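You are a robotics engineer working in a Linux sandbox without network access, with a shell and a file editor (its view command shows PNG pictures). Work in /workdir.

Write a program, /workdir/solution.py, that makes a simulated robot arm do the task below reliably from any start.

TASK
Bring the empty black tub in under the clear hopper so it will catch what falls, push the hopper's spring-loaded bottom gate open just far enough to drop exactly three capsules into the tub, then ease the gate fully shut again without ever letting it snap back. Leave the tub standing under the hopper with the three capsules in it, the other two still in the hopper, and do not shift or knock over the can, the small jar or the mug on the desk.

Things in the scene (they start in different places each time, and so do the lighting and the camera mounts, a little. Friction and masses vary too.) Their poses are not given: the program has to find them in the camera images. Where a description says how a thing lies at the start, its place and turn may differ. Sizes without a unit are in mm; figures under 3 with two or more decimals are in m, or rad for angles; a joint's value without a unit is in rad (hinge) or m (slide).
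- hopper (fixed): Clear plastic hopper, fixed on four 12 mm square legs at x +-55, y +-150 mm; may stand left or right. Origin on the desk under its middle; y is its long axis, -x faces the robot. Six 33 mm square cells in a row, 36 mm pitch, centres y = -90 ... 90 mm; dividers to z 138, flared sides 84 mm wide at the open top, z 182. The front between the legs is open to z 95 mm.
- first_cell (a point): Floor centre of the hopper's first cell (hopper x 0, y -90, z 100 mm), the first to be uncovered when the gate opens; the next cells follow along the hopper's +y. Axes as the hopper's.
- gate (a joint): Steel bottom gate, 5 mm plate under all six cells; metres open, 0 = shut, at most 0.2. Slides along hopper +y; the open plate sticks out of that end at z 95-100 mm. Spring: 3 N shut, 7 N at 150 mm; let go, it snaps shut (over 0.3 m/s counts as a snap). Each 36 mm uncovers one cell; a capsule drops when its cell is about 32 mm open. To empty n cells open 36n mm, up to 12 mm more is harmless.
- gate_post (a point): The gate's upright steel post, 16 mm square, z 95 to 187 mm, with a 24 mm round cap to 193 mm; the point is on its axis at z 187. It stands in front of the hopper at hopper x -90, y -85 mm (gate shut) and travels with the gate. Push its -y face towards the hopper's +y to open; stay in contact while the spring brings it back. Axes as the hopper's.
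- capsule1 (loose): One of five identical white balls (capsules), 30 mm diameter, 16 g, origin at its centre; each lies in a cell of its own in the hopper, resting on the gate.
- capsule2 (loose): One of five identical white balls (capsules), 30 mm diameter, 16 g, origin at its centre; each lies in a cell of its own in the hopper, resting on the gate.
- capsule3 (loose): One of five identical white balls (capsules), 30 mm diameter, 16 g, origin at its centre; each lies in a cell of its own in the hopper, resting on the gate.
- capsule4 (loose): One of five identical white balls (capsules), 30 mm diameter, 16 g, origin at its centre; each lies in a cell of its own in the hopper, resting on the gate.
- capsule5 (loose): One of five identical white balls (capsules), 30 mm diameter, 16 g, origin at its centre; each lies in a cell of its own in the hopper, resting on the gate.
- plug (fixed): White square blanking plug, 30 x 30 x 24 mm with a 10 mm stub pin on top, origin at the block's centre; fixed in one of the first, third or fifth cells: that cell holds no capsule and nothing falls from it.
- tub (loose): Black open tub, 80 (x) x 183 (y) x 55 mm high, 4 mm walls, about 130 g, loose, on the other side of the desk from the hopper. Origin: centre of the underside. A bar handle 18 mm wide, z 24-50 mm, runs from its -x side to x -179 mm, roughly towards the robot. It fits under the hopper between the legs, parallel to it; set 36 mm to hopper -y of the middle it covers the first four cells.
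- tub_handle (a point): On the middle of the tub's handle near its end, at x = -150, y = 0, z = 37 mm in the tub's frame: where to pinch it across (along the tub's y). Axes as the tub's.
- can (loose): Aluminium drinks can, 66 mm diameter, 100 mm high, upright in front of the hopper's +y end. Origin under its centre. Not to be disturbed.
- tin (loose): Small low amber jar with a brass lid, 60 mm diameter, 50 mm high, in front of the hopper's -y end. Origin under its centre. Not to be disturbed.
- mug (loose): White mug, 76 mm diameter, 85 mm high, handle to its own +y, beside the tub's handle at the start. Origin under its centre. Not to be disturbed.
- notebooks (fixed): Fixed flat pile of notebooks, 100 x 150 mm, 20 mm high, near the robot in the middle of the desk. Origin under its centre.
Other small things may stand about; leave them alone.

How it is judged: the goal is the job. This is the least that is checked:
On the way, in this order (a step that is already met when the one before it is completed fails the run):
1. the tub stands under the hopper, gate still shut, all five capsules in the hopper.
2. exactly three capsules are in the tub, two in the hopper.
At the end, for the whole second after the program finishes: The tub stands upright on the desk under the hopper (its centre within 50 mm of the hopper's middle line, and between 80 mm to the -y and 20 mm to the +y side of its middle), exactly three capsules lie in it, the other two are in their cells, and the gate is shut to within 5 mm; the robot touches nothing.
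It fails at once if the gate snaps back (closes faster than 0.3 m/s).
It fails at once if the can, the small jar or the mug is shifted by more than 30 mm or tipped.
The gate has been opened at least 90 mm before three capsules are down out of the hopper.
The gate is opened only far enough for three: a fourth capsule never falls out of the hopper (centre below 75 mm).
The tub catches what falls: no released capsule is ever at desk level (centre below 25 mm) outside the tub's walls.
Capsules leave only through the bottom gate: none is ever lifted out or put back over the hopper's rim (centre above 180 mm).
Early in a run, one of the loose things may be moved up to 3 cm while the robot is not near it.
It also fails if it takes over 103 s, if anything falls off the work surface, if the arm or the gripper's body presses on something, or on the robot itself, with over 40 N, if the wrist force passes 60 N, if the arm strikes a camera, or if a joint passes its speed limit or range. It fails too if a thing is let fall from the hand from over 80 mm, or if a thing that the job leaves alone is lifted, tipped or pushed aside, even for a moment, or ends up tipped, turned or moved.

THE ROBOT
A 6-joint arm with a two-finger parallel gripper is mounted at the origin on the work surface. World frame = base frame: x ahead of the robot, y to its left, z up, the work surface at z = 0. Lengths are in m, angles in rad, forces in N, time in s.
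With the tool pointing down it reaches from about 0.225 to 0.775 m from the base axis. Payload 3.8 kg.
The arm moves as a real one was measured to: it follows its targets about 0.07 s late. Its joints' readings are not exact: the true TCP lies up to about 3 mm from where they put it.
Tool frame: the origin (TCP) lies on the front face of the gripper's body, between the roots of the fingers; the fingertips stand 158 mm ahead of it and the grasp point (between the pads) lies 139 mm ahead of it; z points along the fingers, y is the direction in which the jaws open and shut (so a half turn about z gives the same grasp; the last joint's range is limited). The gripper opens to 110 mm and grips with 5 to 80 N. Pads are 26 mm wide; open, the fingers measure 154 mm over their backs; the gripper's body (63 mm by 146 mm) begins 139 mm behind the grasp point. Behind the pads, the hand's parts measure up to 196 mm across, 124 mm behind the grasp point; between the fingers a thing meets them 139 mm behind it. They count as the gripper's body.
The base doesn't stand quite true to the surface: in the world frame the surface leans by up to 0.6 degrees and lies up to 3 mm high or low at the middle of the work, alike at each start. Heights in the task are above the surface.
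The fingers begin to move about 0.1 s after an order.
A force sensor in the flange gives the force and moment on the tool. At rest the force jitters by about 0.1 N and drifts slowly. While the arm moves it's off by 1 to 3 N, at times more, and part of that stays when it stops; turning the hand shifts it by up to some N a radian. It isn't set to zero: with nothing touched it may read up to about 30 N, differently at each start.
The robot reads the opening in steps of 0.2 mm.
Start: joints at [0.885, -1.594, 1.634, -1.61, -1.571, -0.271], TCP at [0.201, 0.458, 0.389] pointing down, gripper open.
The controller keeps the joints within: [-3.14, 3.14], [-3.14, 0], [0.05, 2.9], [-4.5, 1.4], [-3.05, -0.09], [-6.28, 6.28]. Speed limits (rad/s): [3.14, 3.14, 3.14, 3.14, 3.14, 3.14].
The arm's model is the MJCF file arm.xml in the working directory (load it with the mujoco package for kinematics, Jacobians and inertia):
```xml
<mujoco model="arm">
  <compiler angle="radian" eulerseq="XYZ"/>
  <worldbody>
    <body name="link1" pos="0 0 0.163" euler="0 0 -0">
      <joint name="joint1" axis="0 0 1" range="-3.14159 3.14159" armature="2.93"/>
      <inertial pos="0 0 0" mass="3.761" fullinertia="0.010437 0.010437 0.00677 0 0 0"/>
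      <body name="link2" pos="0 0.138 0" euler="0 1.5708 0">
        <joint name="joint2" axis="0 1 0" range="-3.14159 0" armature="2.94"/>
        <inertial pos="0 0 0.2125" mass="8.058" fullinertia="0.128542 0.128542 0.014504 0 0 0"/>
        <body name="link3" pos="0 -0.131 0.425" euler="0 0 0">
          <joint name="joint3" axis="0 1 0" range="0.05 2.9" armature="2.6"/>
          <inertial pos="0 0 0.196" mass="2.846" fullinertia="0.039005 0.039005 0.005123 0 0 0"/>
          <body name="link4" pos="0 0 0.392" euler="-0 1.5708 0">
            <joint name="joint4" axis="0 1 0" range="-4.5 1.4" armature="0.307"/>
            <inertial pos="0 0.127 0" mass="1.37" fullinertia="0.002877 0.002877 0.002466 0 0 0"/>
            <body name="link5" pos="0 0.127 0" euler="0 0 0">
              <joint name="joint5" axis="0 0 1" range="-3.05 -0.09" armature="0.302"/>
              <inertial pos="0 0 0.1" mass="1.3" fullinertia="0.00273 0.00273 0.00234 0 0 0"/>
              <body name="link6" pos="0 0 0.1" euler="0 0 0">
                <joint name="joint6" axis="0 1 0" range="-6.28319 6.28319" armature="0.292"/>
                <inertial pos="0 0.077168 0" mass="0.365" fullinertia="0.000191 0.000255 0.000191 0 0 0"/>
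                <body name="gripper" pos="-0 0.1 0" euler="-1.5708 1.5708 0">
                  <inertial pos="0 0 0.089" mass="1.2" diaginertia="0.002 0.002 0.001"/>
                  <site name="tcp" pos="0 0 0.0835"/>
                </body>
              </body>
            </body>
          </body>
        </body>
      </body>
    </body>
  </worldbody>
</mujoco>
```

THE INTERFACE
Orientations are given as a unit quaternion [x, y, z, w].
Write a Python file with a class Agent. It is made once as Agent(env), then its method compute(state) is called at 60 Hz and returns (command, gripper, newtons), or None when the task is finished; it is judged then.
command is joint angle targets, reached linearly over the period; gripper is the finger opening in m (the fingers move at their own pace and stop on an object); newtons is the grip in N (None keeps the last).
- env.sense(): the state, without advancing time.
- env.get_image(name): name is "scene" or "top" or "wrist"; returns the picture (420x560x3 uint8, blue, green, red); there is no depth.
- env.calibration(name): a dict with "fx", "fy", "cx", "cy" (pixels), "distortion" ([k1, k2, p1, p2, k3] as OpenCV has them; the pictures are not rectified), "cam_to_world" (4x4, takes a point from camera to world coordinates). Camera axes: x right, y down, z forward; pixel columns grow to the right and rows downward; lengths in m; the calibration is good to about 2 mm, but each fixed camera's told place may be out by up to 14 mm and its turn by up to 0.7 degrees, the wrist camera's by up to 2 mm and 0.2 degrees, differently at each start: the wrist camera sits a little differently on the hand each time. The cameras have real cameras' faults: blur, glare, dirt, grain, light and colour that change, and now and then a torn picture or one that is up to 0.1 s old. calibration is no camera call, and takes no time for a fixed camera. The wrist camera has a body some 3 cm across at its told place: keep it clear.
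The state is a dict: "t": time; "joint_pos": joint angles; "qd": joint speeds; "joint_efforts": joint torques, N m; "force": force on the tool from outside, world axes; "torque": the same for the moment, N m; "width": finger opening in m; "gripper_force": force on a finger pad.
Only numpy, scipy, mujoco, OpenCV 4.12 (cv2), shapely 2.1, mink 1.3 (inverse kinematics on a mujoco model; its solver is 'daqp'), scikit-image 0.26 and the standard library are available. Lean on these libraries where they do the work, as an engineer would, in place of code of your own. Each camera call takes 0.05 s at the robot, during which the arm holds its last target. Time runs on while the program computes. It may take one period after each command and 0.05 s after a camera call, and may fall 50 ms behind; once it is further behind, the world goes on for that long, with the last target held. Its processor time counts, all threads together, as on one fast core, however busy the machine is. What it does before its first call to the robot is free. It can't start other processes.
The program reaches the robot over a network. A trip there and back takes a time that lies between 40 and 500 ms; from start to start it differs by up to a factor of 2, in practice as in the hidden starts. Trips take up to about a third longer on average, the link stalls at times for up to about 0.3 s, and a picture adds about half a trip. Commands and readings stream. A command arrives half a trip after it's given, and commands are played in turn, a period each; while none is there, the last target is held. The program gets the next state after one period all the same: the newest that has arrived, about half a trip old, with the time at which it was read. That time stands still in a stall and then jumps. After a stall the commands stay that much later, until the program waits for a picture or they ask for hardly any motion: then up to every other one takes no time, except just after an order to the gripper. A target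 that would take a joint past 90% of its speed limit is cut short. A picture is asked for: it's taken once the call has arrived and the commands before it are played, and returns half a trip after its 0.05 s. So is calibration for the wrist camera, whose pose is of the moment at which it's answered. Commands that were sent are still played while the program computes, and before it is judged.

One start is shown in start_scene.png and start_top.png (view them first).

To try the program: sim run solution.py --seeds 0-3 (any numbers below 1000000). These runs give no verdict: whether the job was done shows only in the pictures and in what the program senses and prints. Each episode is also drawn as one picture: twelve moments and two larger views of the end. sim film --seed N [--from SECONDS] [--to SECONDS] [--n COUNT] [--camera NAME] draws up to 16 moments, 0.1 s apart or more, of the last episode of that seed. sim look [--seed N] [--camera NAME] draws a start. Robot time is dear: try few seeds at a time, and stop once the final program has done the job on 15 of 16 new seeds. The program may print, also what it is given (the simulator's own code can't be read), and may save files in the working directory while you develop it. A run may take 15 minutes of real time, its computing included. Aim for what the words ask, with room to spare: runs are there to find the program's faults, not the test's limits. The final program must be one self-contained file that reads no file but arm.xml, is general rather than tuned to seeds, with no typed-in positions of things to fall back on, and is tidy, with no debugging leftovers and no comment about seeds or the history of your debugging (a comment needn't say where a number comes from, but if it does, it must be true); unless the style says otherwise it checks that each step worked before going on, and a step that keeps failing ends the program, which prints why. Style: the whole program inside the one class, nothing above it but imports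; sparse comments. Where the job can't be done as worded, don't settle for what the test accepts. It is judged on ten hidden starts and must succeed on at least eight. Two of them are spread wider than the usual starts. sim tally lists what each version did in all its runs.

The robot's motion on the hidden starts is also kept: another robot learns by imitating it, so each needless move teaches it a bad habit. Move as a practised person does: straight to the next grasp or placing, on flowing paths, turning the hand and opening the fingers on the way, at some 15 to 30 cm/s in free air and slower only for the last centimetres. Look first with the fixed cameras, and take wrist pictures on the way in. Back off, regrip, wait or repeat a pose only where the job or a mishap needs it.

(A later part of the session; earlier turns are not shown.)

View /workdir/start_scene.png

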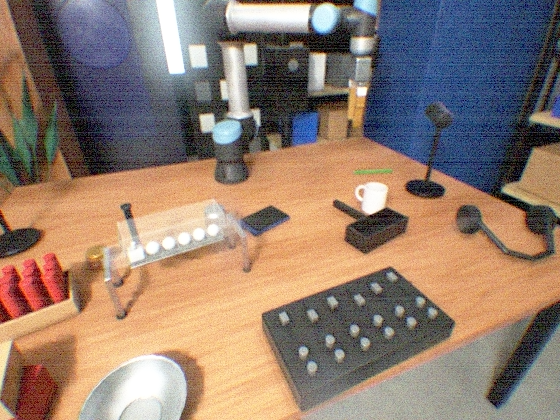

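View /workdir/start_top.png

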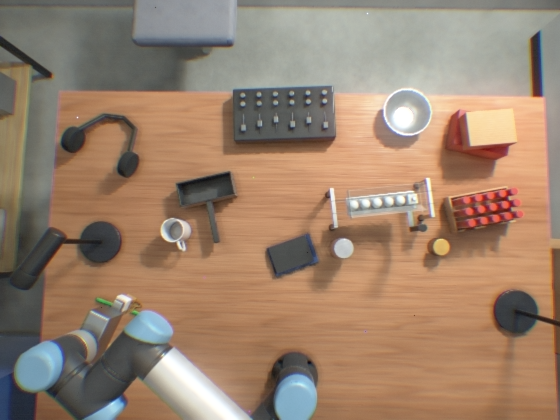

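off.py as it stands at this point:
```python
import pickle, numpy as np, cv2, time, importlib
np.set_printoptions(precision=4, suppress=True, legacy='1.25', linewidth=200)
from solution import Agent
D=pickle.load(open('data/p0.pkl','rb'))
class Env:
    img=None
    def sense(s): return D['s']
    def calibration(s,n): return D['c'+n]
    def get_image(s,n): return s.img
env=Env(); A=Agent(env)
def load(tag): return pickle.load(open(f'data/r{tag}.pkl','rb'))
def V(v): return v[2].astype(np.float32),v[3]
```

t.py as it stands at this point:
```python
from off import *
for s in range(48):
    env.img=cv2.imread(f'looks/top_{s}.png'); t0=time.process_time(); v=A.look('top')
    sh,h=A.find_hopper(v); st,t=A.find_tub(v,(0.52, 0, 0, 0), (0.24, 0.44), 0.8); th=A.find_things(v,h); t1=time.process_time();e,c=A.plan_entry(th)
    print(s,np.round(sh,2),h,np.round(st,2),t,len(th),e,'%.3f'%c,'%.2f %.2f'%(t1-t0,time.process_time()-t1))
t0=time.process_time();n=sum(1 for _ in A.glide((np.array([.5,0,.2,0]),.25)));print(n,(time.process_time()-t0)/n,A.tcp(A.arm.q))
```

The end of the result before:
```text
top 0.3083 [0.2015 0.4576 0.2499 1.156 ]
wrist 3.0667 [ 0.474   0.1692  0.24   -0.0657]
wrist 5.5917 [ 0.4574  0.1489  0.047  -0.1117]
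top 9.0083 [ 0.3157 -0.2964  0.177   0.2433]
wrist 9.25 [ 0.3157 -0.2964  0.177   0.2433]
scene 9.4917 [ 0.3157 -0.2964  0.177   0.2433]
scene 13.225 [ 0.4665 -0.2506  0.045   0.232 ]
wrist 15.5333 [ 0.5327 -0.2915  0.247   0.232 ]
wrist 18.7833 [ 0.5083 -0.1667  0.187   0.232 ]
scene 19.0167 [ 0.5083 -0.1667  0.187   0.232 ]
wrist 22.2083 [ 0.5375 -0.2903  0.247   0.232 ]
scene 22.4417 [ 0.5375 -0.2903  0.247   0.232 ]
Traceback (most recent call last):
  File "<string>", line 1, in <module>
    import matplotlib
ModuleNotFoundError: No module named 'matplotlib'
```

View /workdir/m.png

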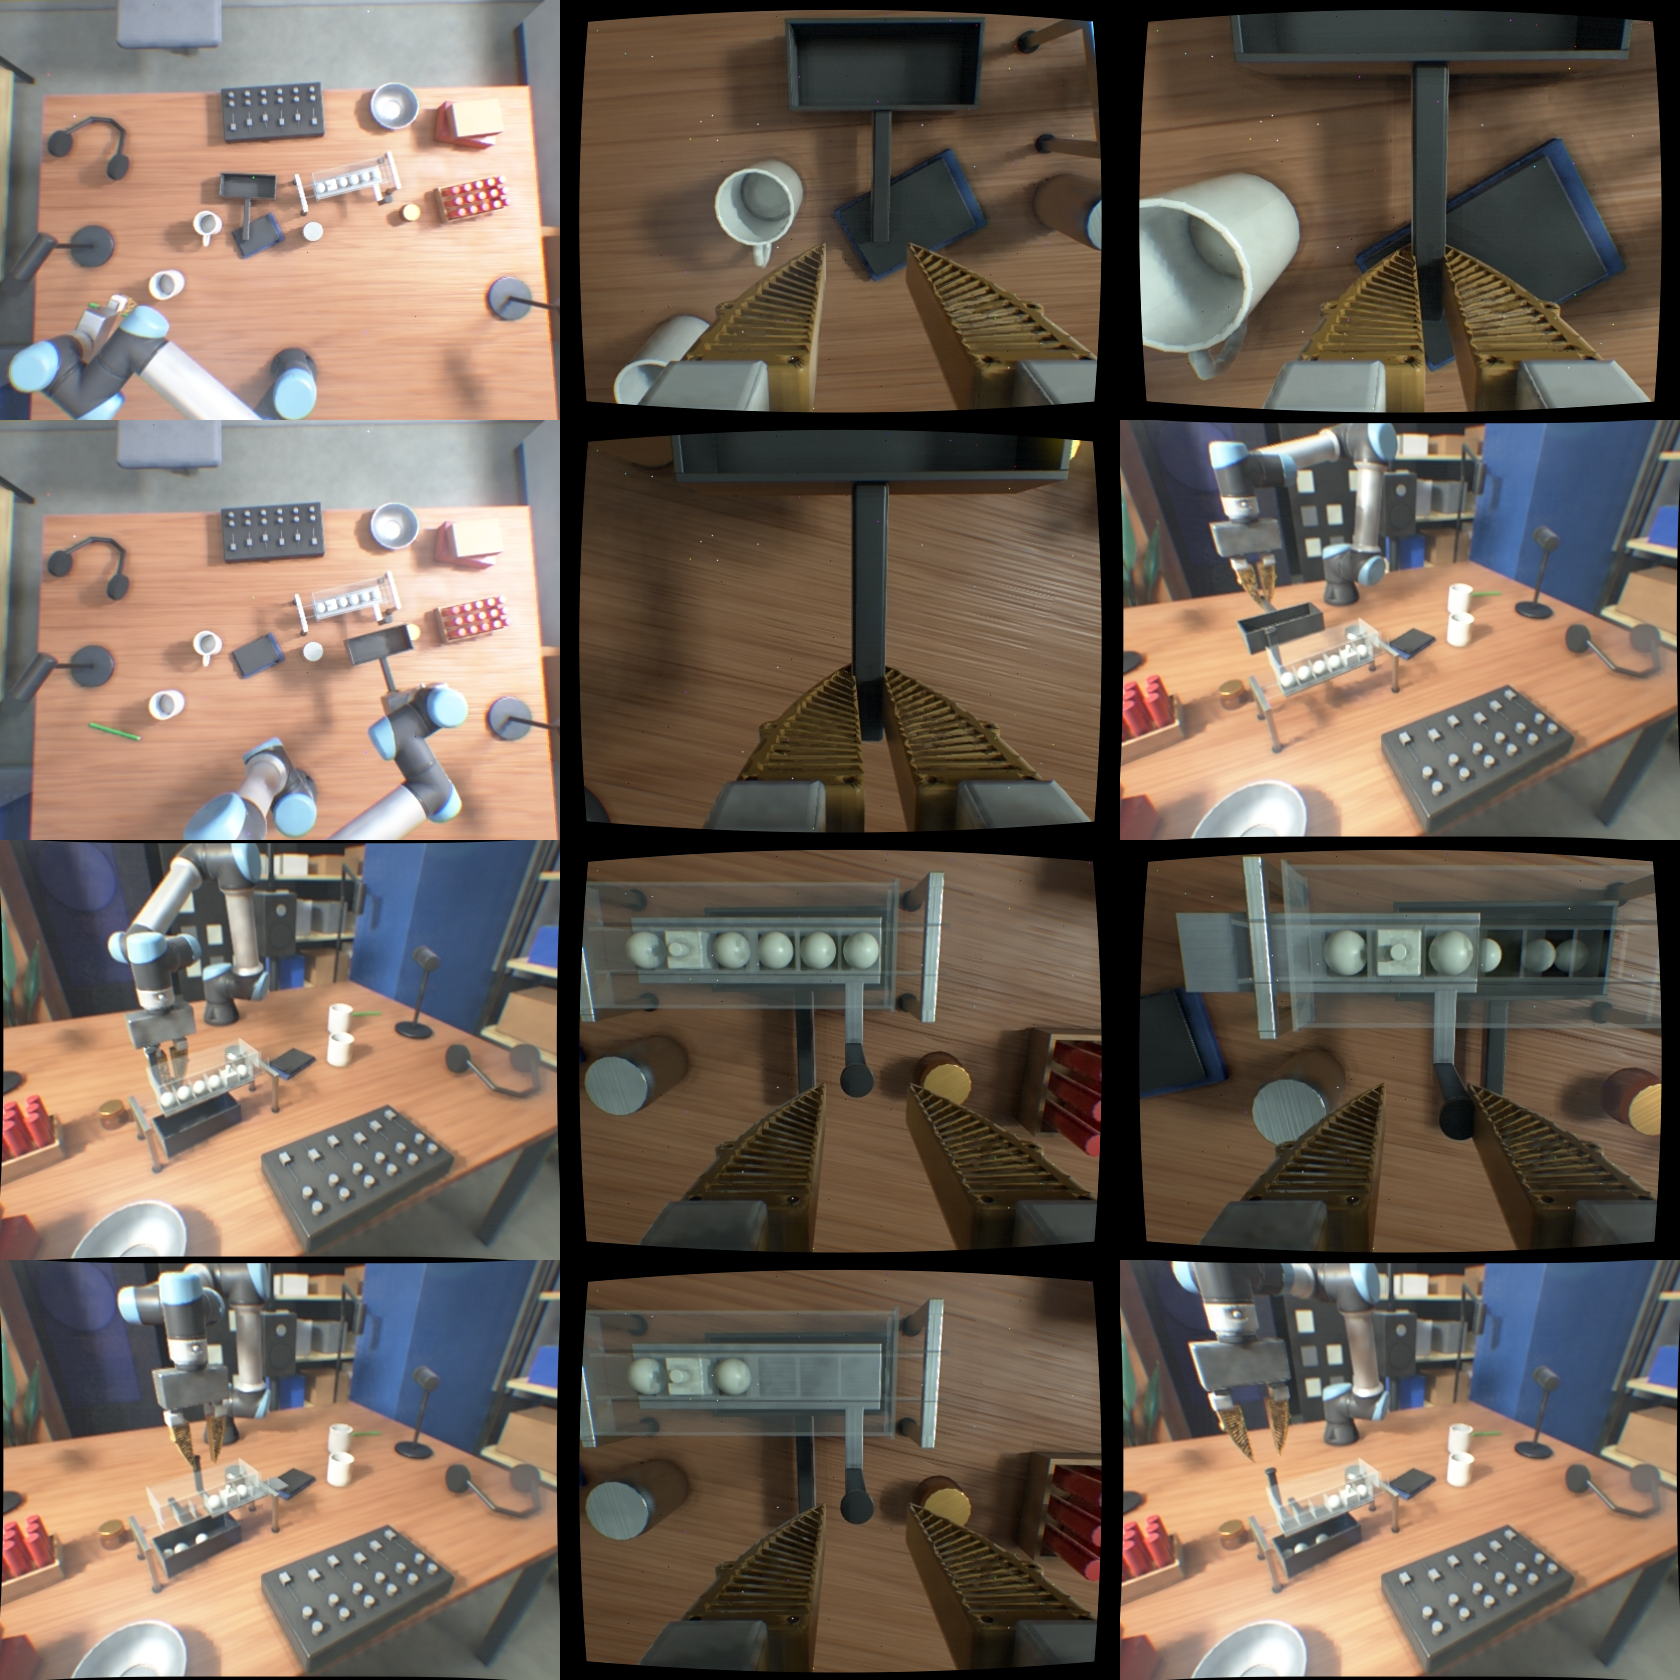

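```bash
cd /workdir; cat > t.py <<'E'
from off import *
L=load('217892454'); h=np.array([0.6015,-0.1835,0,0.2289]); out=[]
for k,z in ((7,.115),(7,.1),(7,.193),(8,.115),(10,.115),(7,0.055)):
    im,P=V(L['views'][k]); o=(A.plan_view(im,P,A.raised(h,z),(.12,.18),.0005)*1.5).clip(0,255).astype(np.uint8)
    o[::40,::2]=(0,255,0);o[::2,::40]=(0,255,0); out.append(o)
cv2.imwrite('m.png',np.vstack([np.hstack(out[i:i+2]) for i in (0,2,4)]))
for st,hand,op,q in L['st'][::12]:
    T=A.tcp(st['joint_pos']); g=T[:3,3]+.139*T[:3,2]
    print('%.2f'%st['t'],hand,((g-hand[:3])*1e3).round(1),(T[:3,:3].T@st['force']).round(1),(T[:3,:3].T@st['torque']).round(2),'%.4f'%st['width'],'%.0f'%st['gripper_force'])
E
python t.py
```

View /workdir/m.png

```text
0.07 [0.2015 0.4576 0.2499 1.156 ] [-0. -0. -0.] [ 6.8 -4.3  3.6] [ 0.04 -0.01 -0.11] 0.1104 0
0.66 [0.2046 0.4543 0.2498 1.1422] [-3.1  3.3  0.1] [ 6.8 -4.5  3.8] [ 0.04 -0.03 -0.1 ] 0.1104 0
0.88 [0.2269 0.4307 0.249  1.0422] [-22.7  24.    0.8] [ 6.2 -2.6  3.6] [-0.17 -0.11 -0.1 ] 0.0590 0
1.07 [0.2572 0.3986 0.2479 0.9061] [-32.   33.9   1.1] [ 6.1 -3.1  3.2] [-0.03 -0.04 -0.1 ] 0.0502 0
1.27 [0.2876 0.3664 0.2468 0.7698] [-32.   34.    1.2] [ 5.5 -4.8  2.9] [ 0.04 -0.03 -0.11] 0.0500 0
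1.47 [0.3181 0.3343 0.2457 0.6335] [-33.3  35.3   1.2] [ 5.1 -5.5  4.4] [ 0.06 -0.03 -0.11] 0.0500 0
1.68 [0.3485 0.3021 0.2446 0.4972] [-35.4  37.6   1.3] [ 6.3 -3.9  3.4] [-0.14  0.   -0.12] 0.0500 0
1.87 [0.3789 0.2699 0.2435 0.3609] [-37.1  39.4   1.4] [ 5.4 -6.   1.4] [ 0.05 -0.03 -0.13] 0.0500 0
2.08 [0.4093 0.2377 0.2424 0.2246] [-35.8  38.    1.3] [ 4.  -7.   3.8] [ 0.06 -0.05 -0.13] 0.0500 0
2.27 [0.4397 0.2056 0.2412 0.0883] [-35.8  38.    1.3] [ 3.3 -7.3  2.8] [ 0.06 -0.03 -0.14] 0.0500 0
2.48 [ 0.4666  0.1771  0.2403 -0.0321] [-32.3  34.3   1.2] [ 3.6 -7.8  4. ] [ 0.06 -0.03 -0.14] 0.0500 0
2.67 [ 0.474   0.1693  0.24   -0.0655] [-11.4  12.    0.4] [ 1.8 -8.7  2.9] [ 0.22 -0.18 -0.13] 0.0500 0
3.10 [ 0.474   0.1692  0.24   -0.0657] [ 0. -0. -0.] [ 3.5 -7.8  3.3] [ 0.07 -0.05 -0.15] 0.0500 0
3.30 [ 0.4726  0.1675  0.2313 -0.0695] [1.4 1.7 8.7] [ 3.5 -8.3  3.4] [ 0.06 -0.03 -0.14] 0.0500 0
3.50 [ 0.4659  0.1593  0.1898 -0.0881] [ 7.1  8.4 42.8] [ 2.8 -7.7  3.5] [ 0.06 -0.03 -0.13] 0.0500 0
3.71 [ 0.459   0.1509  0.1393 -0.1072] [ 7.6  9.  53.3] [ 2.3 -7.9  3.4] [ 0.06 -0.04 -0.14] 0.0500 0
3.91 [ 0.4574  0.1489  0.0899 -0.1117] [ 2.1  2.4 52.2] [ 3.8 -8.5  3.5] [ 0.12 -0.01 -0.14] 0.0500 0
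4.11 [ 0.4574  0.1489  0.0611 -0.1117] [-0.  -0.  31.4] [ 1.8 -8.   4.2] [ 0.08 -0.04 -0.13] 0.0500 0
4.31 [ 0.4574  0.1489  0.0488 -0.1117] [-0.2 -0.  13.2] [ 1.7 -8.4  4.1] [ 0.07 -0.06 -0.14] 0.0500 0
4.51 [ 0.4574  0.1489  0.047  -0.1117] [-0.1 -0.   2.3] [ 2.2 -8.2  3.6] [ 0.06 -0.06 -0.15] 0.0500 0
4.71 [ 0.4574  0.1489  0.047  -0.1117] [-0. -0. -0.] [ 2.5 -8.6  3.1] [ 0.06 -0.03 -0.15] 0.0500 0
4.91 [ 0.4574  0.1489  0.047  -0.1117] [0.  0.1 0. ] [ 2.8 -8.5  3.2] [ 0.22 -0.03 -0.02] 0.0158 60
5.11 [ 0.4574  0.1489  0.047  -0.1117] [-0. -0. -0.] [ 2.4 -8.5  3.2] [ 0.05 -0.05 -0.15] 0.0158 60
5.31 [ 0.4574  0.1489  0.047  -0.1117] [-0.  0. -0.] [ 2.7 -8.3  3.2] [ 0.04 -0.05 -0.17] 0.0158 60
5.76 [ 0.4574  0.1489  0.0497 -0.1117] [-0.  -0.  -2.7] [ 2.7 -8.2  3.4] [ 0.02 -0.05 -0.16] 0.0158 60
5.96 [ 0.4574  0.1489  0.0821 -0.1117] [ -0.3  -0.  -32.5] [ 2.7 -8.2  6.1] [ 0.06  0.07 -0.15] 0.0158 60
6.16 [ 0.4573  0.1489  0.1336 -0.1116] [ -0.4   0.  -54.5] [ 1.8 -7.8  6.9] [ 0.08  0.13 -0.15] 0.0158 60
6.36 [ 0.4479  0.1392  0.1717 -0.0957] [  9.4   9.7 -41.2] [ 2.5 -7.4  5.5] [ 0.03  0.1  -0.13] 0.0158 60
6.55 [ 0.4162  0.1066  0.177  -0.0418] [33.7 34.4 -7.6] [ 1.4 -5.6  2.9] [-0.17 -0.1  -0.16] 0.0158 60
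6.76 [0.3809 0.0704 0.177  0.0181] [37.2 38.2 -0.1] [ 2.2 -8.   4.3] [ 0.06  0.15 -0.14] 0.0158 60
6.96 [0.3456 0.0341 0.177  0.078 ] [37.1 38.2 -0.1] [ 4.  -7.   4.8] [ 0.06  0.14 -0.13] 0.0158 60
7.15 [ 0.3103 -0.0021  0.177   0.1379] [38.6 39.7 -0.1] [ 3.3 -6.7  5.2] [ 0.27  0.22 -0.01] 0.0158 60
7.36 [ 0.2751 -0.0384  0.177   0.1976] [37.  38.2 -0. ] [ 4.8 -7.7  4.3] [ 0.06  0.15 -0.15] 0.0158 60
7.55 [ 0.2555 -0.0789  0.177   0.2386] [22.9 44.  -0. ] [ 4.5 -8.3  5. ] [ 0.03  0.22 -0.14] 0.0158 60
7.76 [ 0.2663 -0.1278  0.177   0.2433] [-10.1  51.2   0. ] [ 5.6 -7.7  3.7] [-0.11  0.44 -0.15] 0.0158 60
7.96 [ 0.2809 -0.1777  0.177   0.2433] [-15.5  52.7   0.1] [ 3.4 -6.7  4.7] [ 0.05  0.15 -0.14] 0.0158 60
8.16 [ 0.2955 -0.2276  0.177   0.2433] [-15.5  52.7  -0. ] [ 3.2 -7.8  5.5] [ 0.08  0.15 -0.14] 0.0158 60
8.36 [ 0.3095 -0.2753  0.177   0.2433] [-14.9  50.6  -0. ] [ 4.6 -7.4  5.2] [ 0.05  0.17 -0.13] 0.0158 60
8.56 [ 0.3155 -0.2958  0.177   0.2433] [-6.8 23.1 -0.1] [ 4.3 -8.2  5.4] [ 0.29  0.15 -0.11] 0.0158 60
8.76 [ 0.3157 -0.2964  0.177   0.2433] [-0.5  1.  -0.3] [ 3.8 -8.2  5. ] [ 0.25  0.16 -0.13] 0.0158 60
9.72 [ 0.3154 -0.2958  0.1754  0.2425] [ 0.2 -0.5  1.5] [ 4.1 -7.4  4.9] [ 0.06  0.16 -0.13] 0.0158 60
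9.93 [ 0.3126 -0.2907  0.1595  0.2362] [ 2.7 -5.  15.6] [ 4.3 -7.6  4.3] [ 0.09  0.15 -0.14] 0.0158 60
10.12 [ 0.3108 -0.2875  0.127   0.2321] [ 1.8 -3.5 32.7] [ 3.7 -7.9  3.2] [ 0.04  0.17 -0.15] 0.0158 60
10.32 [ 0.3109 -0.2874  0.0924  0.232 ] [ 0.  -0.3 36.7] [ 3.7 -8.7  3.7] [ 0.04  0.18 -0.15] 0.0158 60
10.53 [ 0.3183 -0.2856  0.0748  0.232 ] [-7.6 -1.6 19.1] [ 4.7 -8.4  5.4] [ 0.07  0.21 -0.14] 0.0158 60
10.72 [ 0.3399 -0.2805  0.073   0.232 ] [-22.5  -5.    2.2] [ 5.3 -8.   5.9] [ 0.05  0.32 -0.15] 0.0158 60
10.91 [ 0.3632 -0.275   0.073   0.232 ] [-26.8  -6.2  -0.2] [ 4.4 -7.5  4.7] [ 0.07  0.17 -0.15] 0.0158 60
11.12 [ 0.3866 -0.2695  0.073   0.232 ] [-24.8  -5.8  -0.1] [ 4.2 -7.9  5.3] [ 0.07  0.15 -0.15] 0.0158 60
11.32 [ 0.4097 -0.264   0.0728  0.232 ] [-24.5  -5.7   0. ] [ 4.4 -7.   5. ] [ 0.07  0.16 -0.14] 0.0158 60
11.53 [ 0.4283 -0.2596  0.0703  0.232 ] [-20.   -4.7   2.4] [ 4.4 -8.4  5.3] [ 0.07  0.12 -0.15] 0.0158 60
11.72 [ 0.4434 -0.2561  0.0659  0.232 ] [-16.7  -3.9   4.7] [ 4.3 -8.5  4.7] [ 0.07  0.12 -0.15] 0.0158 60
11.93 [ 0.4581 -0.2526  0.0615  0.232 ] [-15.6  -3.6   4.6] [ 4.3 -8.   4.4] [ 0.06  0.15 -0.14] 0.0158 60
12.12 [ 0.466  -0.2507  0.0572  0.232 ] [-8.9 -2.   4.4] [ 3.7 -7.9  5.4] [ 0.07  0.1  -0.15] 0.0158 60
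12.32 [ 0.4665 -0.2506  0.0532  0.232 ] [-0.8 -0.1  4.1] [ 3.7 -8.1  4.8] [ 0.07  0.09 -0.15] 0.0158 60
12.53 [ 0.4665 -0.2506  0.0492  0.232 ] [-0.1  0.1  4.1] [ 4.3 -7.7  4.1] [ 0.06  0.17 -0.14] 0.0158 60
12.72 [ 0.4665 -0.2506  0.0458  0.232 ] [-0.1  0.1  3.5] [ 4.4 -7.9  4.3] [ 0.07  0.17 -0.15] 0.0158 60
12.93 [ 0.4665 -0.2506  0.045   0.232 ] [-0.2  0.1  0.8] [ 3.9 -8.   4.5] [ 0.08  0.17 -0.14] 0.0158 60
13.36 [ 0.4665 -0.2506  0.045   0.232 ] [-0. -0.  0.] [ 4.3 -7.6  2.5] [ 0.08  0.07 -0.17] 0.0158 60
13.56 [ 0.4665 -0.2506  0.045   0.232 ] [-0.  0. -0.] [ 4.  -7.8  2.9] [ 0.06 -0.01 -0.14] 0.0428 0
13.76 [ 0.4665 -0.2506  0.045   0.232 ] [-0. -0.  0.] [ 4.2 -7.8  2.8] [ 0.06 -0.01 -0.14] 0.0498 0
13.96 [ 0.4665 -0.2506  0.054   0.232 ] [ 0. -0. -9.] [ 4.2 -7.8  3.1] [ 0.07 -0.01 -0.16] 0.0500 0
14.16 [ 0.4665 -0.2506  0.097   0.232 ] [ -0.3   0.2 -44.2] [ 3.7 -7.4  4.8] [ 0.06 -0.02 -0.14] 0.0500 0
14.35 [ 0.4665 -0.2506  0.149   0.232 ] [ -0.1   0.1 -57.2] [ 4.1 -7.9  3.9] [ 0.08 -0.03 -0.14] 0.0500 0
14.56 [ 0.4672 -0.2511  0.2003  0.232 ] [ -0.6   0.4 -54.2] [ 4.1 -6.8  4.5] [ 0.05 -0.01 -0.14] 0.0500 0
14.76 [ 0.487  -0.2633  0.2336  0.232 ] [-19.7  12.2 -36. ] [ 4.  -6.8  3.6] [-0.02  0.07 -0.13] 0.0500 0
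14.96 [ 0.5231 -0.2856  0.2445  0.232 ] [-37.6  23.2 -11.6] [ 5.7 -7.3  3.1] [-0.09  0.14 -0.15] 0.0500 0
15.15 [ 0.5326 -0.2915  0.247   0.232 ] [-12.4   7.6  -3.1] [ 3.7 -9.1  3.7] [ 0.25 -0.21 -0.14] 0.0500 0
15.53 [ 0.5327 -0.2915  0.247   0.232 ] [ 0. -0. -0.] [ 4.2 -7.7  3.8] [ 0.07 -0.02 -0.14] 0.0500 0
15.80 [ 0.5333 -0.2913  0.2429  0.232 ] [-0.7 -0.2  4.1] [ 4.2 -7.8  3.9] [ 0.07 -0.03 -0.14] 0.0500 0
16.00 [ 0.5362 -0.2906  0.2239  0.232 ] [-2.9 -0.8 19.6] [ 4.3 -8.4  2.4] [ 0.07 -0.   -0.15] 0.0500 0
16.20 [ 0.5375 -0.2903  0.2053  0.232 ] [-1.4 -0.4 19.8] [ 4.6 -7.4  3.1] [ 0.08 -0.02 -0.15] 0.0500 0
16.40 [ 0.5373 -0.2895  0.1911  0.232 ] [ 0.1 -0.8 15.1] [ 4.  -7.8  3.2] [ 0.07 -0.03 -0.15] 0.0500 0
16.60 [ 0.536  -0.2837  0.187   0.232 ] [ 1.3 -5.9  4.6] [ 4.1 -8.   3.8] [ 0.11 -0.01 -0.14] 0.0500 0
16.79 [ 0.534  -0.2754  0.187   0.232 ] [ 2.1 -9.  -0. ] [ 4.2 -8.3  3.6] [ 0.08 -0.01 -0.15] 0.0500 0
16.99 [ 0.5306 -0.2609  0.187   0.232 ] [  3.6 -15.4  -0. ] [ 4.3 -8.6  3.3] [ 0.12 -0.02 -0.15] 0.0500 0
17.20 [ 0.526  -0.2415  0.187   0.232 ] [  4.9 -20.7   0. ] [  3.2 -12.    5.5] [ 1.33 -0.29 -0.17] 0.0500 2
17.39 [ 0.5214 -0.2221  0.187   0.232 ] [  5.2 -21.8   0.1] [  2.7 -13.1   5.7] [ 1.4  -0.53 -0.18] 0.0500 2
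17.60 [ 0.5168 -0.2026  0.187   0.232 ] [  5.  -21.1   0.2] [  3.  -12.9   3.8] [ 1.6  -0.4  -0.18] 0.0500 2
17.80 [ 0.5122 -0.1832  0.187   0.232 ] [  5.1 -21.1   0.2] [  3.3 -13.4   3.7] [ 1.75 -0.36 -0.19] 0.0500 3
18.00 [ 0.5088 -0.1688  0.187   0.232 ] [  3.8 -16.2   0.3] [  3.5 -13.7   3.3] [ 1.92 -0.17 -0.17] 0.0500 3
18.20 [ 0.5083 -0.1667  0.187   0.232 ] [ 0.9 -3.4  0.4] [  3.2 -13.6   3.3] [ 1.85 -0.16 -0.17] 0.0500 3
18.40 [ 0.5083 -0.1667  0.187   0.232 ] [ 0.2 -0.8  0.3] [  3.8 -14.4   3.7] [ 2.04 -0.02 -0.15] 0.0500 3
19.08 [ 0.5083 -0.1668  0.187   0.232 ] [ 0.1 -0.8  0.2] [  4.2 -14.1   3.4] [ 2.   -0.01 -0.15] 0.0500 3
19.28 [ 0.5094 -0.1714  0.187   0.232 ] [-1.   3.8  0.2] [  4.3 -13.7   3.6] [ 1.9  -0.   -0.15] 0.0500 3
19.48 [ 0.5132 -0.1872  0.187   0.232 ] [-3.8 15.6  0.2] [  4.9 -12.5   3.7] [ 1.57  0.19 -0.13] 0.0500 2
19.68 [ 0.5173 -0.2047  0.187   0.232 ] [-4.4 17.9  0.1] [  6.5 -12.2   3.9] [ 1.57  0.41 -0.11] 0.0500 2
19.87 [ 0.5214 -0.2222  0.187   0.232 ] [-4.8 19.3  0.1] [  5.8 -11.7   3.9] [ 1.45  0.62 -0.09] 0.0500 2
20.08 [ 0.5256 -0.2397  0.187   0.232 ] [-4.6 17.9  0.1] [  7.4 -10.7   3.5] [ 1.3   0.9  -0.07] 0.0500 2
20.28 [ 0.5296 -0.257   0.187   0.232 ] [-4.6 17.6  0. ] [  7.8 -10.1   3.7] [ 1.14  1.14 -0.05] 0.0500 2
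20.48 [ 0.5324 -0.2687  0.187   0.232 ] [-3.4 12.8  0. ] [  7.  -10.7   4.1] [ 1.05  0.99 -0.07] 0.0500 1
20.68 [ 0.5339 -0.2748  0.187   0.232 ] [-1.8  6.   0. ] [  7.3 -10.4   2.8] [ 0.98  0.92 -0.08] 0.0500 1
20.88 [ 0.5352 -0.2806  0.187   0.232 ] [-1.5  6.1 -0. ] [ 4.5 -7.7  3.9] [ 0.08 -0.02 -0.14] 0.0500 0
21.07 [ 0.5366 -0.2864  0.1872  0.232 ] [-1.5  6.4 -0.2] [ 4.4 -7.7  3.4] [ 0.07 -0.02 -0.15] 0.0500 0
21.27 [ 0.5375 -0.29    0.1986  0.232 ] [ -1.    4.2 -11.4] [ 3.9 -6.9  4. ] [ 0.08 -0.02 -0.13] 0.0500 0
21.48 [ 0.5375 -0.2903  0.2268  0.232 ] [ -0.3   0.5 -29.5] [ 4.1 -7.7  5.5] [ 0.11 -0.02 -0.14] 0.0500 0
21.68 [ 0.5375 -0.2903  0.2454  0.232 ] [  0.   -0.  -21.5] [ 3.9 -7.7  3.6] [ 0.06 -0.03 -0.15] 0.0500 0
21.88 [ 0.5375 -0.2903  0.247   0.232 ] [ 0.1 -0.1 -2. ] [ 4.3 -7.9  3.1] [ 0.08 -0.02 -0.14] 0.0500 0
```

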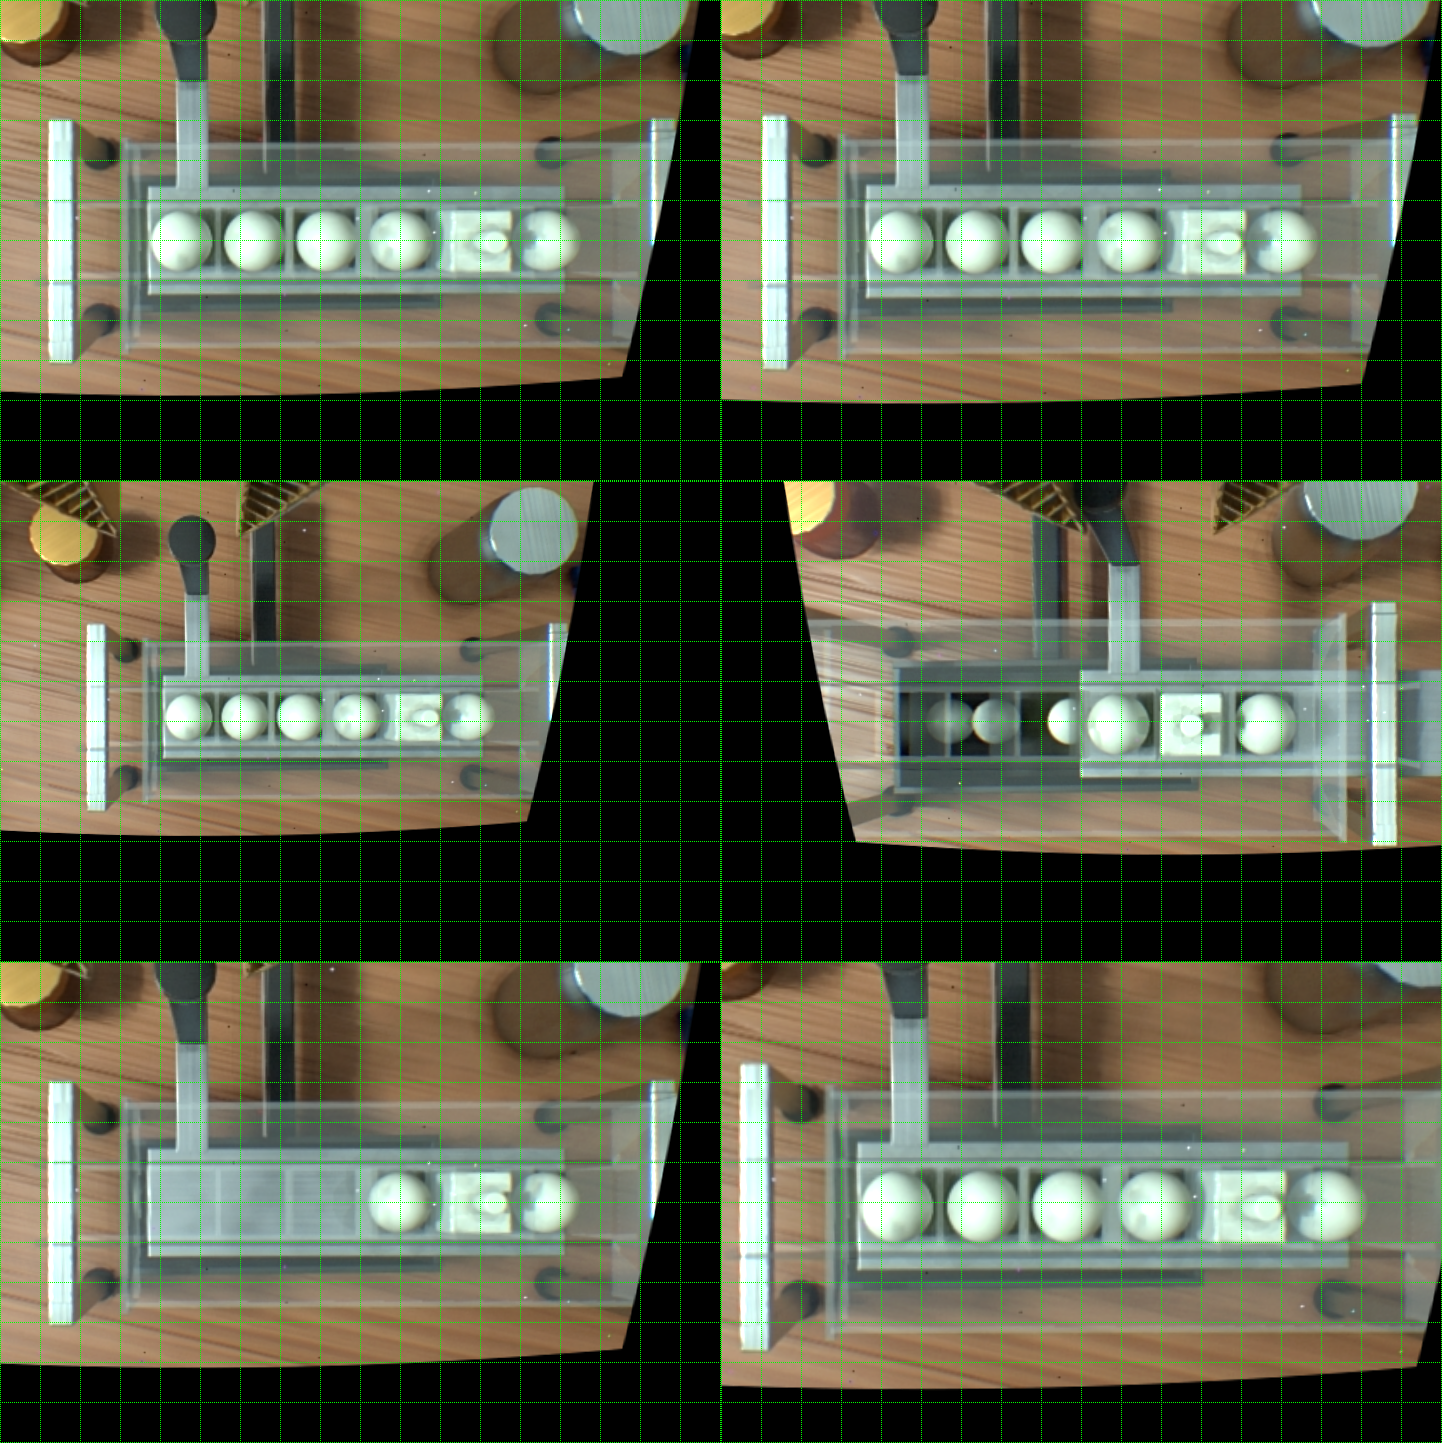

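```bash
cd /workdir; cat > t.py <<'E'
from off import *
L=load('217892454'); h=np.array([0.6015,-0.1835,0,0.2289])
for st,hand,op,q in L['st']:
    T=A.tcp(st['joint_pos']); g=T[:3,3]+.139*T[:3,2]
    if 16.98<st['t']<17.17 or 20.66<st['t']<20.86 or 12.9<st['t']<13.6 or 4.6<st['t']<5: print('%.2f'%st['t'],((A.relative(h,np.r_[g,0])-A.POST)[:3]*1e3).round(1),(T[:3,:3].T@st['force']).round(1),(T[:3,:3].T@st['torque']).round(2),op,'%.4f'%st['width'],'%.1f'%st['gripper_force'])
r=[]
for s in range(48):
    env.img=cv2.imread(f'looks/top_{s}.png'); v=A.look('top')
    st,t=A.find_tub(v,(0.52, 0, 0, 0), (0.24, 0.44), 0.8); r.append(A.find_round(v,0,t,(-.13,0,.085),(.08,.17),.036,True)[0])
r=np.array(r);print(r[np.argsort(r[:,2])].round(3).T)
ims=[cv2.imread(f'looks/top_{i}.png')[70:420,20:560] for i in list(range(28,48))]
cv2.imwrite('m.png',cv2.resize(np.vstack([np.hstack(ims[i:i+4]) for i in range(0,20,4)]),None,fx=.8,fy=.8,interpolation=cv2.INTER_AREA))
E
python t.py
```

View /workdir/m.png

```text
4.61 [  25.   441.5 -139.8] [ 2.5 -8.2  3.4] [ 0.06 -0.02 -0.15] 0.0 0.0500 0.0
4.62 [  25.   441.5 -139.9] [ 2.3 -8.3  3.3] [ 0.07 -0.04 -0.15] 0.0 0.0500 0.0
4.64 [  25.   441.5 -140. ] [ 2.5 -8.3  3. ] [ 0.07 -0.03 -0.15] 0.0 0.0500 0.0
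4.65 [  25.   441.5 -140. ] [ 2.5 -8.6  3. ] [ 0.07 -0.03 -0.15] 0.0 0.0500 0.0
4.67 [  25.   441.5 -140.1] [ 2.6 -8.5  3.3] [ 0.06 -0.04 -0.13] 0.0 0.0500 0.0
4.69 [  25.   441.5 -140. ] [ 2.6 -8.4  3.2] [ 0.06 -0.04 -0.14] 0.0 0.0500 0.0
4.71 [  25.   441.5 -140. ] [ 2.5 -8.6  3.1] [ 0.06 -0.03 -0.15] 0.0 0.0500 0.0
4.72 [  25.   441.5 -140. ] [ 2.5 -8.3  3.1] [ 0.06 -0.03 -0.15] 0.0 0.0500 0.0
4.74 [  25.1  441.4 -140. ] [ 2.3 -8.4  3.1] [ 0.08 -0.03 -0.14] 0.0 0.0500 0.0
4.75 [  25.1  441.5 -140. ] [ 2.5 -7.9  3. ] [ 0.07 -0.05 -0.14] 0.0 0.0500 0.0
4.77 [  25.1  441.4 -140. ] [ 2.6 -7.8  3.2] [ 0.05 -0.04 -0.14] 0.0 0.0500 0.0
4.79 [  25.1  441.5 -140. ] [ 2.7 -8.1  2.9] [ 0.06 -0.03 -0.15] 0.0 0.0470 0.0
4.81 [  25.1  441.4 -140. ] [ 2.6 -8.2  3.1] [ 0.07 -0.03 -0.13] 0.0 0.0432 0.0
4.83 [  25.1  441.4 -140. ] [ 2.5 -8.   3.1] [ 0.05 -0.03 -0.14] 0.0 0.0384 0.0
4.84 [  25.1  441.4 -140. ] [ 2.5 -8.3  3.2] [ 0.07 -0.03 -0.15] 0.0 0.0330 0.0
4.86 [  25.1  441.5 -140. ] [ 2.6 -8.1  3. ] [ 0.07 -0.03 -0.15] 0.0 0.0272 0.0
4.88 [  25.1  441.4 -140. ] [ 2.6 -7.6  3. ] [-0.05 -0.01 -0.14] 0.0 0.0208 0.0
4.89 [  25.1  441.5 -140. ] [ 2.5 -7.8  3.2] [-0.2  -0.05 -0.57] 0.0 0.0158 63.0
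4.91 [  25.1  441.5 -140. ] [ 2.8 -8.5  3.2] [ 0.22 -0.03 -0.02] 0.0 0.0158 59.8
4.92 [  25.1  441.5 -140. ] [ 2.5 -9.6  3.2] [ 0.42 -0.09  0.01] 0.0 0.0158 59.9
4.94 [  25.1  441.4 -140. ] [ 2.2 -7.5  3.1] [-0.1  -0.04 -0.19] 0.0 0.0158 59.9
4.95 [  25.1  441.4 -140. ] [ 2.5 -8.3  3.4] [ 0.02 -0.05 -0.17] 0.0 0.0158 59.9
4.97 [  25.1  441.5 -140. ] [ 2.6 -8.4  3.2] [ 0.03 -0.05 -0.16] 0.0 0.0158 59.9
4.99 [  25.1  441.5 -140. ] [ 2.7 -8.5  3.2] [ 0.05 -0.05 -0.15] 0.0 0.0158 59.9
12.91 [ -56.9   50.4 -141. ] [ 3.7 -7.8  4.9] [ 0.07  0.16 -0.15] 0.0 0.0158 59.9
12.93 [ -56.8   50.4 -141.2] [ 3.9 -8.   4.5] [ 0.08  0.17 -0.14] 0.0 0.0158 59.9
12.94 [ -56.9   50.4 -141.4] [ 3.9 -7.6  4.1] [ 0.08  0.14 -0.14] 0.0 0.0158 59.9
12.95 [ -56.8   50.4 -141.5] [ 4.1 -7.4  3.5] [ 0.08  0.12 -0.14] 0.0 0.0158 59.9
12.96 [ -56.8   50.4 -141.5] [ 4.  -7.6  3.6] [ 0.09  0.12 -0.14] 0.0 0.0158 59.9
12.98 [ -56.8   50.4 -141.7] [ 4.  -7.9  3.4] [ 0.11  0.1  -0.14] 0.05 0.0158 59.9
13.24 [ -56.7   50.3 -142. ] [ 4.4 -7.8  2.5] [ 0.1   0.08 -0.17] 0.05 0.0158 59.9
13.26 [ -56.7   50.3 -142. ] [ 4.4 -7.4  2.6] [ 0.08  0.08 -0.15] 0.05 0.0158 59.9
13.28 [ -56.7   50.2 -142. ] [ 4.6 -7.6  2.7] [ 0.09  0.07 -0.17] 0.05 0.0158 59.9
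13.29 [ -56.7   50.2 -142. ] [ 4.5 -7.5  2.5] [ 0.09  0.07 -0.16] 0.05 0.0158 59.9
13.31 [ -56.7   50.3 -142. ] [ 4.3 -7.7  2.5] [ 0.08  0.06 -0.16] 0.05 0.0158 59.9
13.32 [ -56.7   50.3 -142. ] [ 4.4 -7.5  2.5] [ 0.08  0.08 -0.16] 0.05 0.0158 59.9
13.33 [ -56.7   50.3 -142. ] [ 4.4 -7.5  2.5] [ 0.09  0.07 -0.16] 0.05 0.0158 59.9
13.36 [ -56.7   50.2 -142. ] [ 4.3 -7.6  2.5] [ 0.08  0.07 -0.17] 0.05 0.0158 59.9
13.37 [ -56.7   50.2 -142. ] [ 4.1 -7.6  2.4] [ 0.07  0.09 -0.16] 0.05 0.0158 59.9
13.38 [ -56.7   50.2 -142. ] [ 4.3 -7.4  2.5] [ 0.08  0.08 -0.15] 0.05 0.0158 59.9
13.40 [ -56.7   50.2 -142. ] [ 4.4 -7.6  2.5] [ 0.08  0.08 -0.16] 0.05 0.0158 59.9
13.43 [ -56.7   50.2 -142. ] [ 4.2 -7.6  2.8] [ 0.08  0.07 -0.16] 0.05 0.0158 59.9
13.43 [ -56.7   50.3 -142. ] [ 4.3 -7.4  2.5] [ 0.1   0.08 -0.16] 0.05 0.0158 59.9
13.46 [ -56.7   50.2 -142. ] [ 3.7 -8.3  2.8] [ 0.21 -0.02 -0.09] 0.05 0.0174 7.4
13.47 [ -56.7   50.2 -142. ] [ 4.  -8.1  2.7] [ 0.09  0.01 -0.14] 0.05 0.0188 0.0
13.48 [ -56.7   50.2 -142. ] [ 4.  -8.1  3. ] [ 0.06 -0.01 -0.15] 0.05 0.0226 0.0
13.51 [ -56.7   50.3 -142. ] [ 4.1 -7.7  2.7] [ 0.07 -0.01 -0.15] 0.05 0.0300 0.0
13.53 [ -56.7   50.3 -142. ] [ 3.9 -7.8  3.2] [ 0.06 -0.01 -0.15] 0.05 0.0356 0.0
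13.53 [ -56.7   50.3 -142. ] [ 4.  -7.8  2.7] [ 0.07 -0.   -0.14] 0.05 0.0378 0.0
13.56 [ -56.7   50.3 -142. ] [ 4.  -7.8  2.9] [ 0.06 -0.01 -0.14] 0.05 0.0428 0.0
13.57 [ -56.7   50.3 -142. ] [ 4.1 -7.8  3. ] [ 0.06 -0.01 -0.15] 0.05 0.0450 0.0
13.59 [ -56.7   50.3 -142. ] [ 3.8 -8.1  2.7] [ 0.07 -0.   -0.14] 0.05 0.0464 0.0
16.99 [ 3.4  9.9 -0. ] [ 4.3 -8.6  3.3] [ 0.12 -0.02 -0.15] 0.05 0.0500 0.0
17.02 [ 3.4 11.2 -0. ] [ 3.9 -8.7  3.5] [ 0.14 -0.02 -0.15] 0.05 0.0500 0.0
17.03 [ 3.4 12.1 -0. ] [ 3.6 -8.8  3.3] [ 0.12 -0.02 -0.15] 0.05 0.0500 0.0
17.05 [ 3.4 13.1 -0. ] [ 3.9 -8.6  3.5] [ 0.13 -0.02 -0.15] 0.05 0.0500 0.0
17.07 [ 3.4 14.1 -0. ] [ 4.5 -8.5  4. ] [ 0.14 -0.02 -0.16] 0.05 0.0500 0.0
17.08 [ 3.4 15.2 -0. ] [ 4.2 -8.9  4. ] [ 0.15 -0.03 -0.15] 0.05 0.0500 0.0
17.10 [ 3.4 16.4 -0. ] [ 4.1 -8.2  3.8] [ 0.13 -0.02 -0.16] 0.05 0.0500 0.0
17.12 [ 3.4 17.6 -0. ] [  4.  -14.5   5. ] [ 2.14 -0.03 -0.16] 0.05 0.0500 3.1
17.12 [ 3.3 18.1 -0. ] [  3.1 -13.6   3.7] [ 1.77 -0.26 -0.15] 0.05 0.0500 2.2
17.15 [ 3.3 19.9  0. ] [  2.6 -12.2   5. ] [ 1.42 -0.25 -0.15] 0.05 0.0500 2.0
17.17 [ 3.3 21.3  0. ] [  3.1 -12.1   4.8] [ 1.3  -0.23 -0.16] 0.05 0.0500 1.8
20.68 [ 3.  17.7  0. ] [  7.3 -10.4   2.8] [ 0.98  0.92 -0.08] 0.05 0.0500 1.3
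20.70 [ 3.  17.1  0. ] [  6.6 -10.2   2.8] [ 0.98  0.88 -0.09] 0.05 0.0500 1.3
20.72 [ 3.  16.5  0. ] [ 3.8 -7.5  3.2] [ 0.04 -0.11 -0.14] 0.05 0.0500 0.0
20.73 [ 3.2 16.1 -0. ] [ 3.8 -7.2  3.3] [ 0.02 -0.09 -0.14] 0.05 0.0500 0.0
20.75 [ 3.3 15.7 -0. ] [ 4.2 -7.4  3.7] [ 0.05 -0.04 -0.14] 0.05 0.0500 0.0
20.77 [ 3.3 15.2 -0. ] [ 4.1 -7.5  3.5] [ 0.06 -0.03 -0.15] 0.05 0.0500 0.0
20.78 [ 3.3 14.7 -0. ] [ 4.1 -7.8  3.4] [ 0.07 -0.02 -0.14] 0.05 0.0500 0.0
20.80 [ 3.3 14.2 -0. ] [ 4.1 -7.8  3.6] [ 0.06 -0.02 -0.14] 0.05 0.0500 0.0
20.81 [ 3.3 14.  -0. ] [ 4.3 -7.7  3.5] [ 0.08 -0.03 -0.14] 0.05 0.0500 0.0
20.83 [ 3.4 13.2 -0. ] [ 4.3 -7.8  3.6] [ 0.06 -0.02 -0.13] 0.05 0.0500 0.0
20.85 [ 3.4 12.8 -0. ] [ 4.3 -7.5  3.9] [ 0.08 -0.02 -0.14] 0.05 0.0500 0.0
[[ 0.772  0.777  0.722  0.752  0.743  0.733  0.789  0.714  0.745  0.757  0.767  0.726  0.726  0.627  0.575  0.729  0.715  0.761  0.762  0.696  0.725  0.754  0.728  0.763  0.699  0.762  0.758  0.73
   0.745  0.783  0.729  0.736  0.692  0.742  0.765  0.726  0.764  0.764  0.714  0.793  0.735  0.672  0.712  0.755  0.632  0.74   0.743  0.7  ]
 [-0.066 -0.165 -0.108 -0.138 -0.111 -0.15  -0.102 -0.126 -0.117 -0.132 -0.126 -0.144 -0.135 -0.117 -0.147 -0.15  -0.141 -0.105 -0.12  -0.132 -0.123 -0.141 -0.108 -0.129 -0.117 -0.138 -0.123 -0.117
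  -0.129 -0.114 -0.153 -0.111 -0.138 -0.153 -0.105 -0.15  -0.168 -0.123 -0.129 -0.15  -0.108 -0.108 -0.129 -0.159 -0.102 -0.117 -0.126 -0.138]
 [-0.17  -0.131  0.112  0.115  0.118  0.118  0.121  0.121  0.121  0.121  0.121  0.121  0.121  0.121  0.124  0.124  0.124  0.124  0.124  0.127  0.127  0.127  0.127  0.127  0.127  0.127  0.13   0.13
   0.13   0.13   0.133  0.133  0.133  0.133  0.133  0.133  0.133  0.133  0.133  0.136  0.136  0.139  0.139  0.139  0.145  0.148  0.148  0.151]]
```

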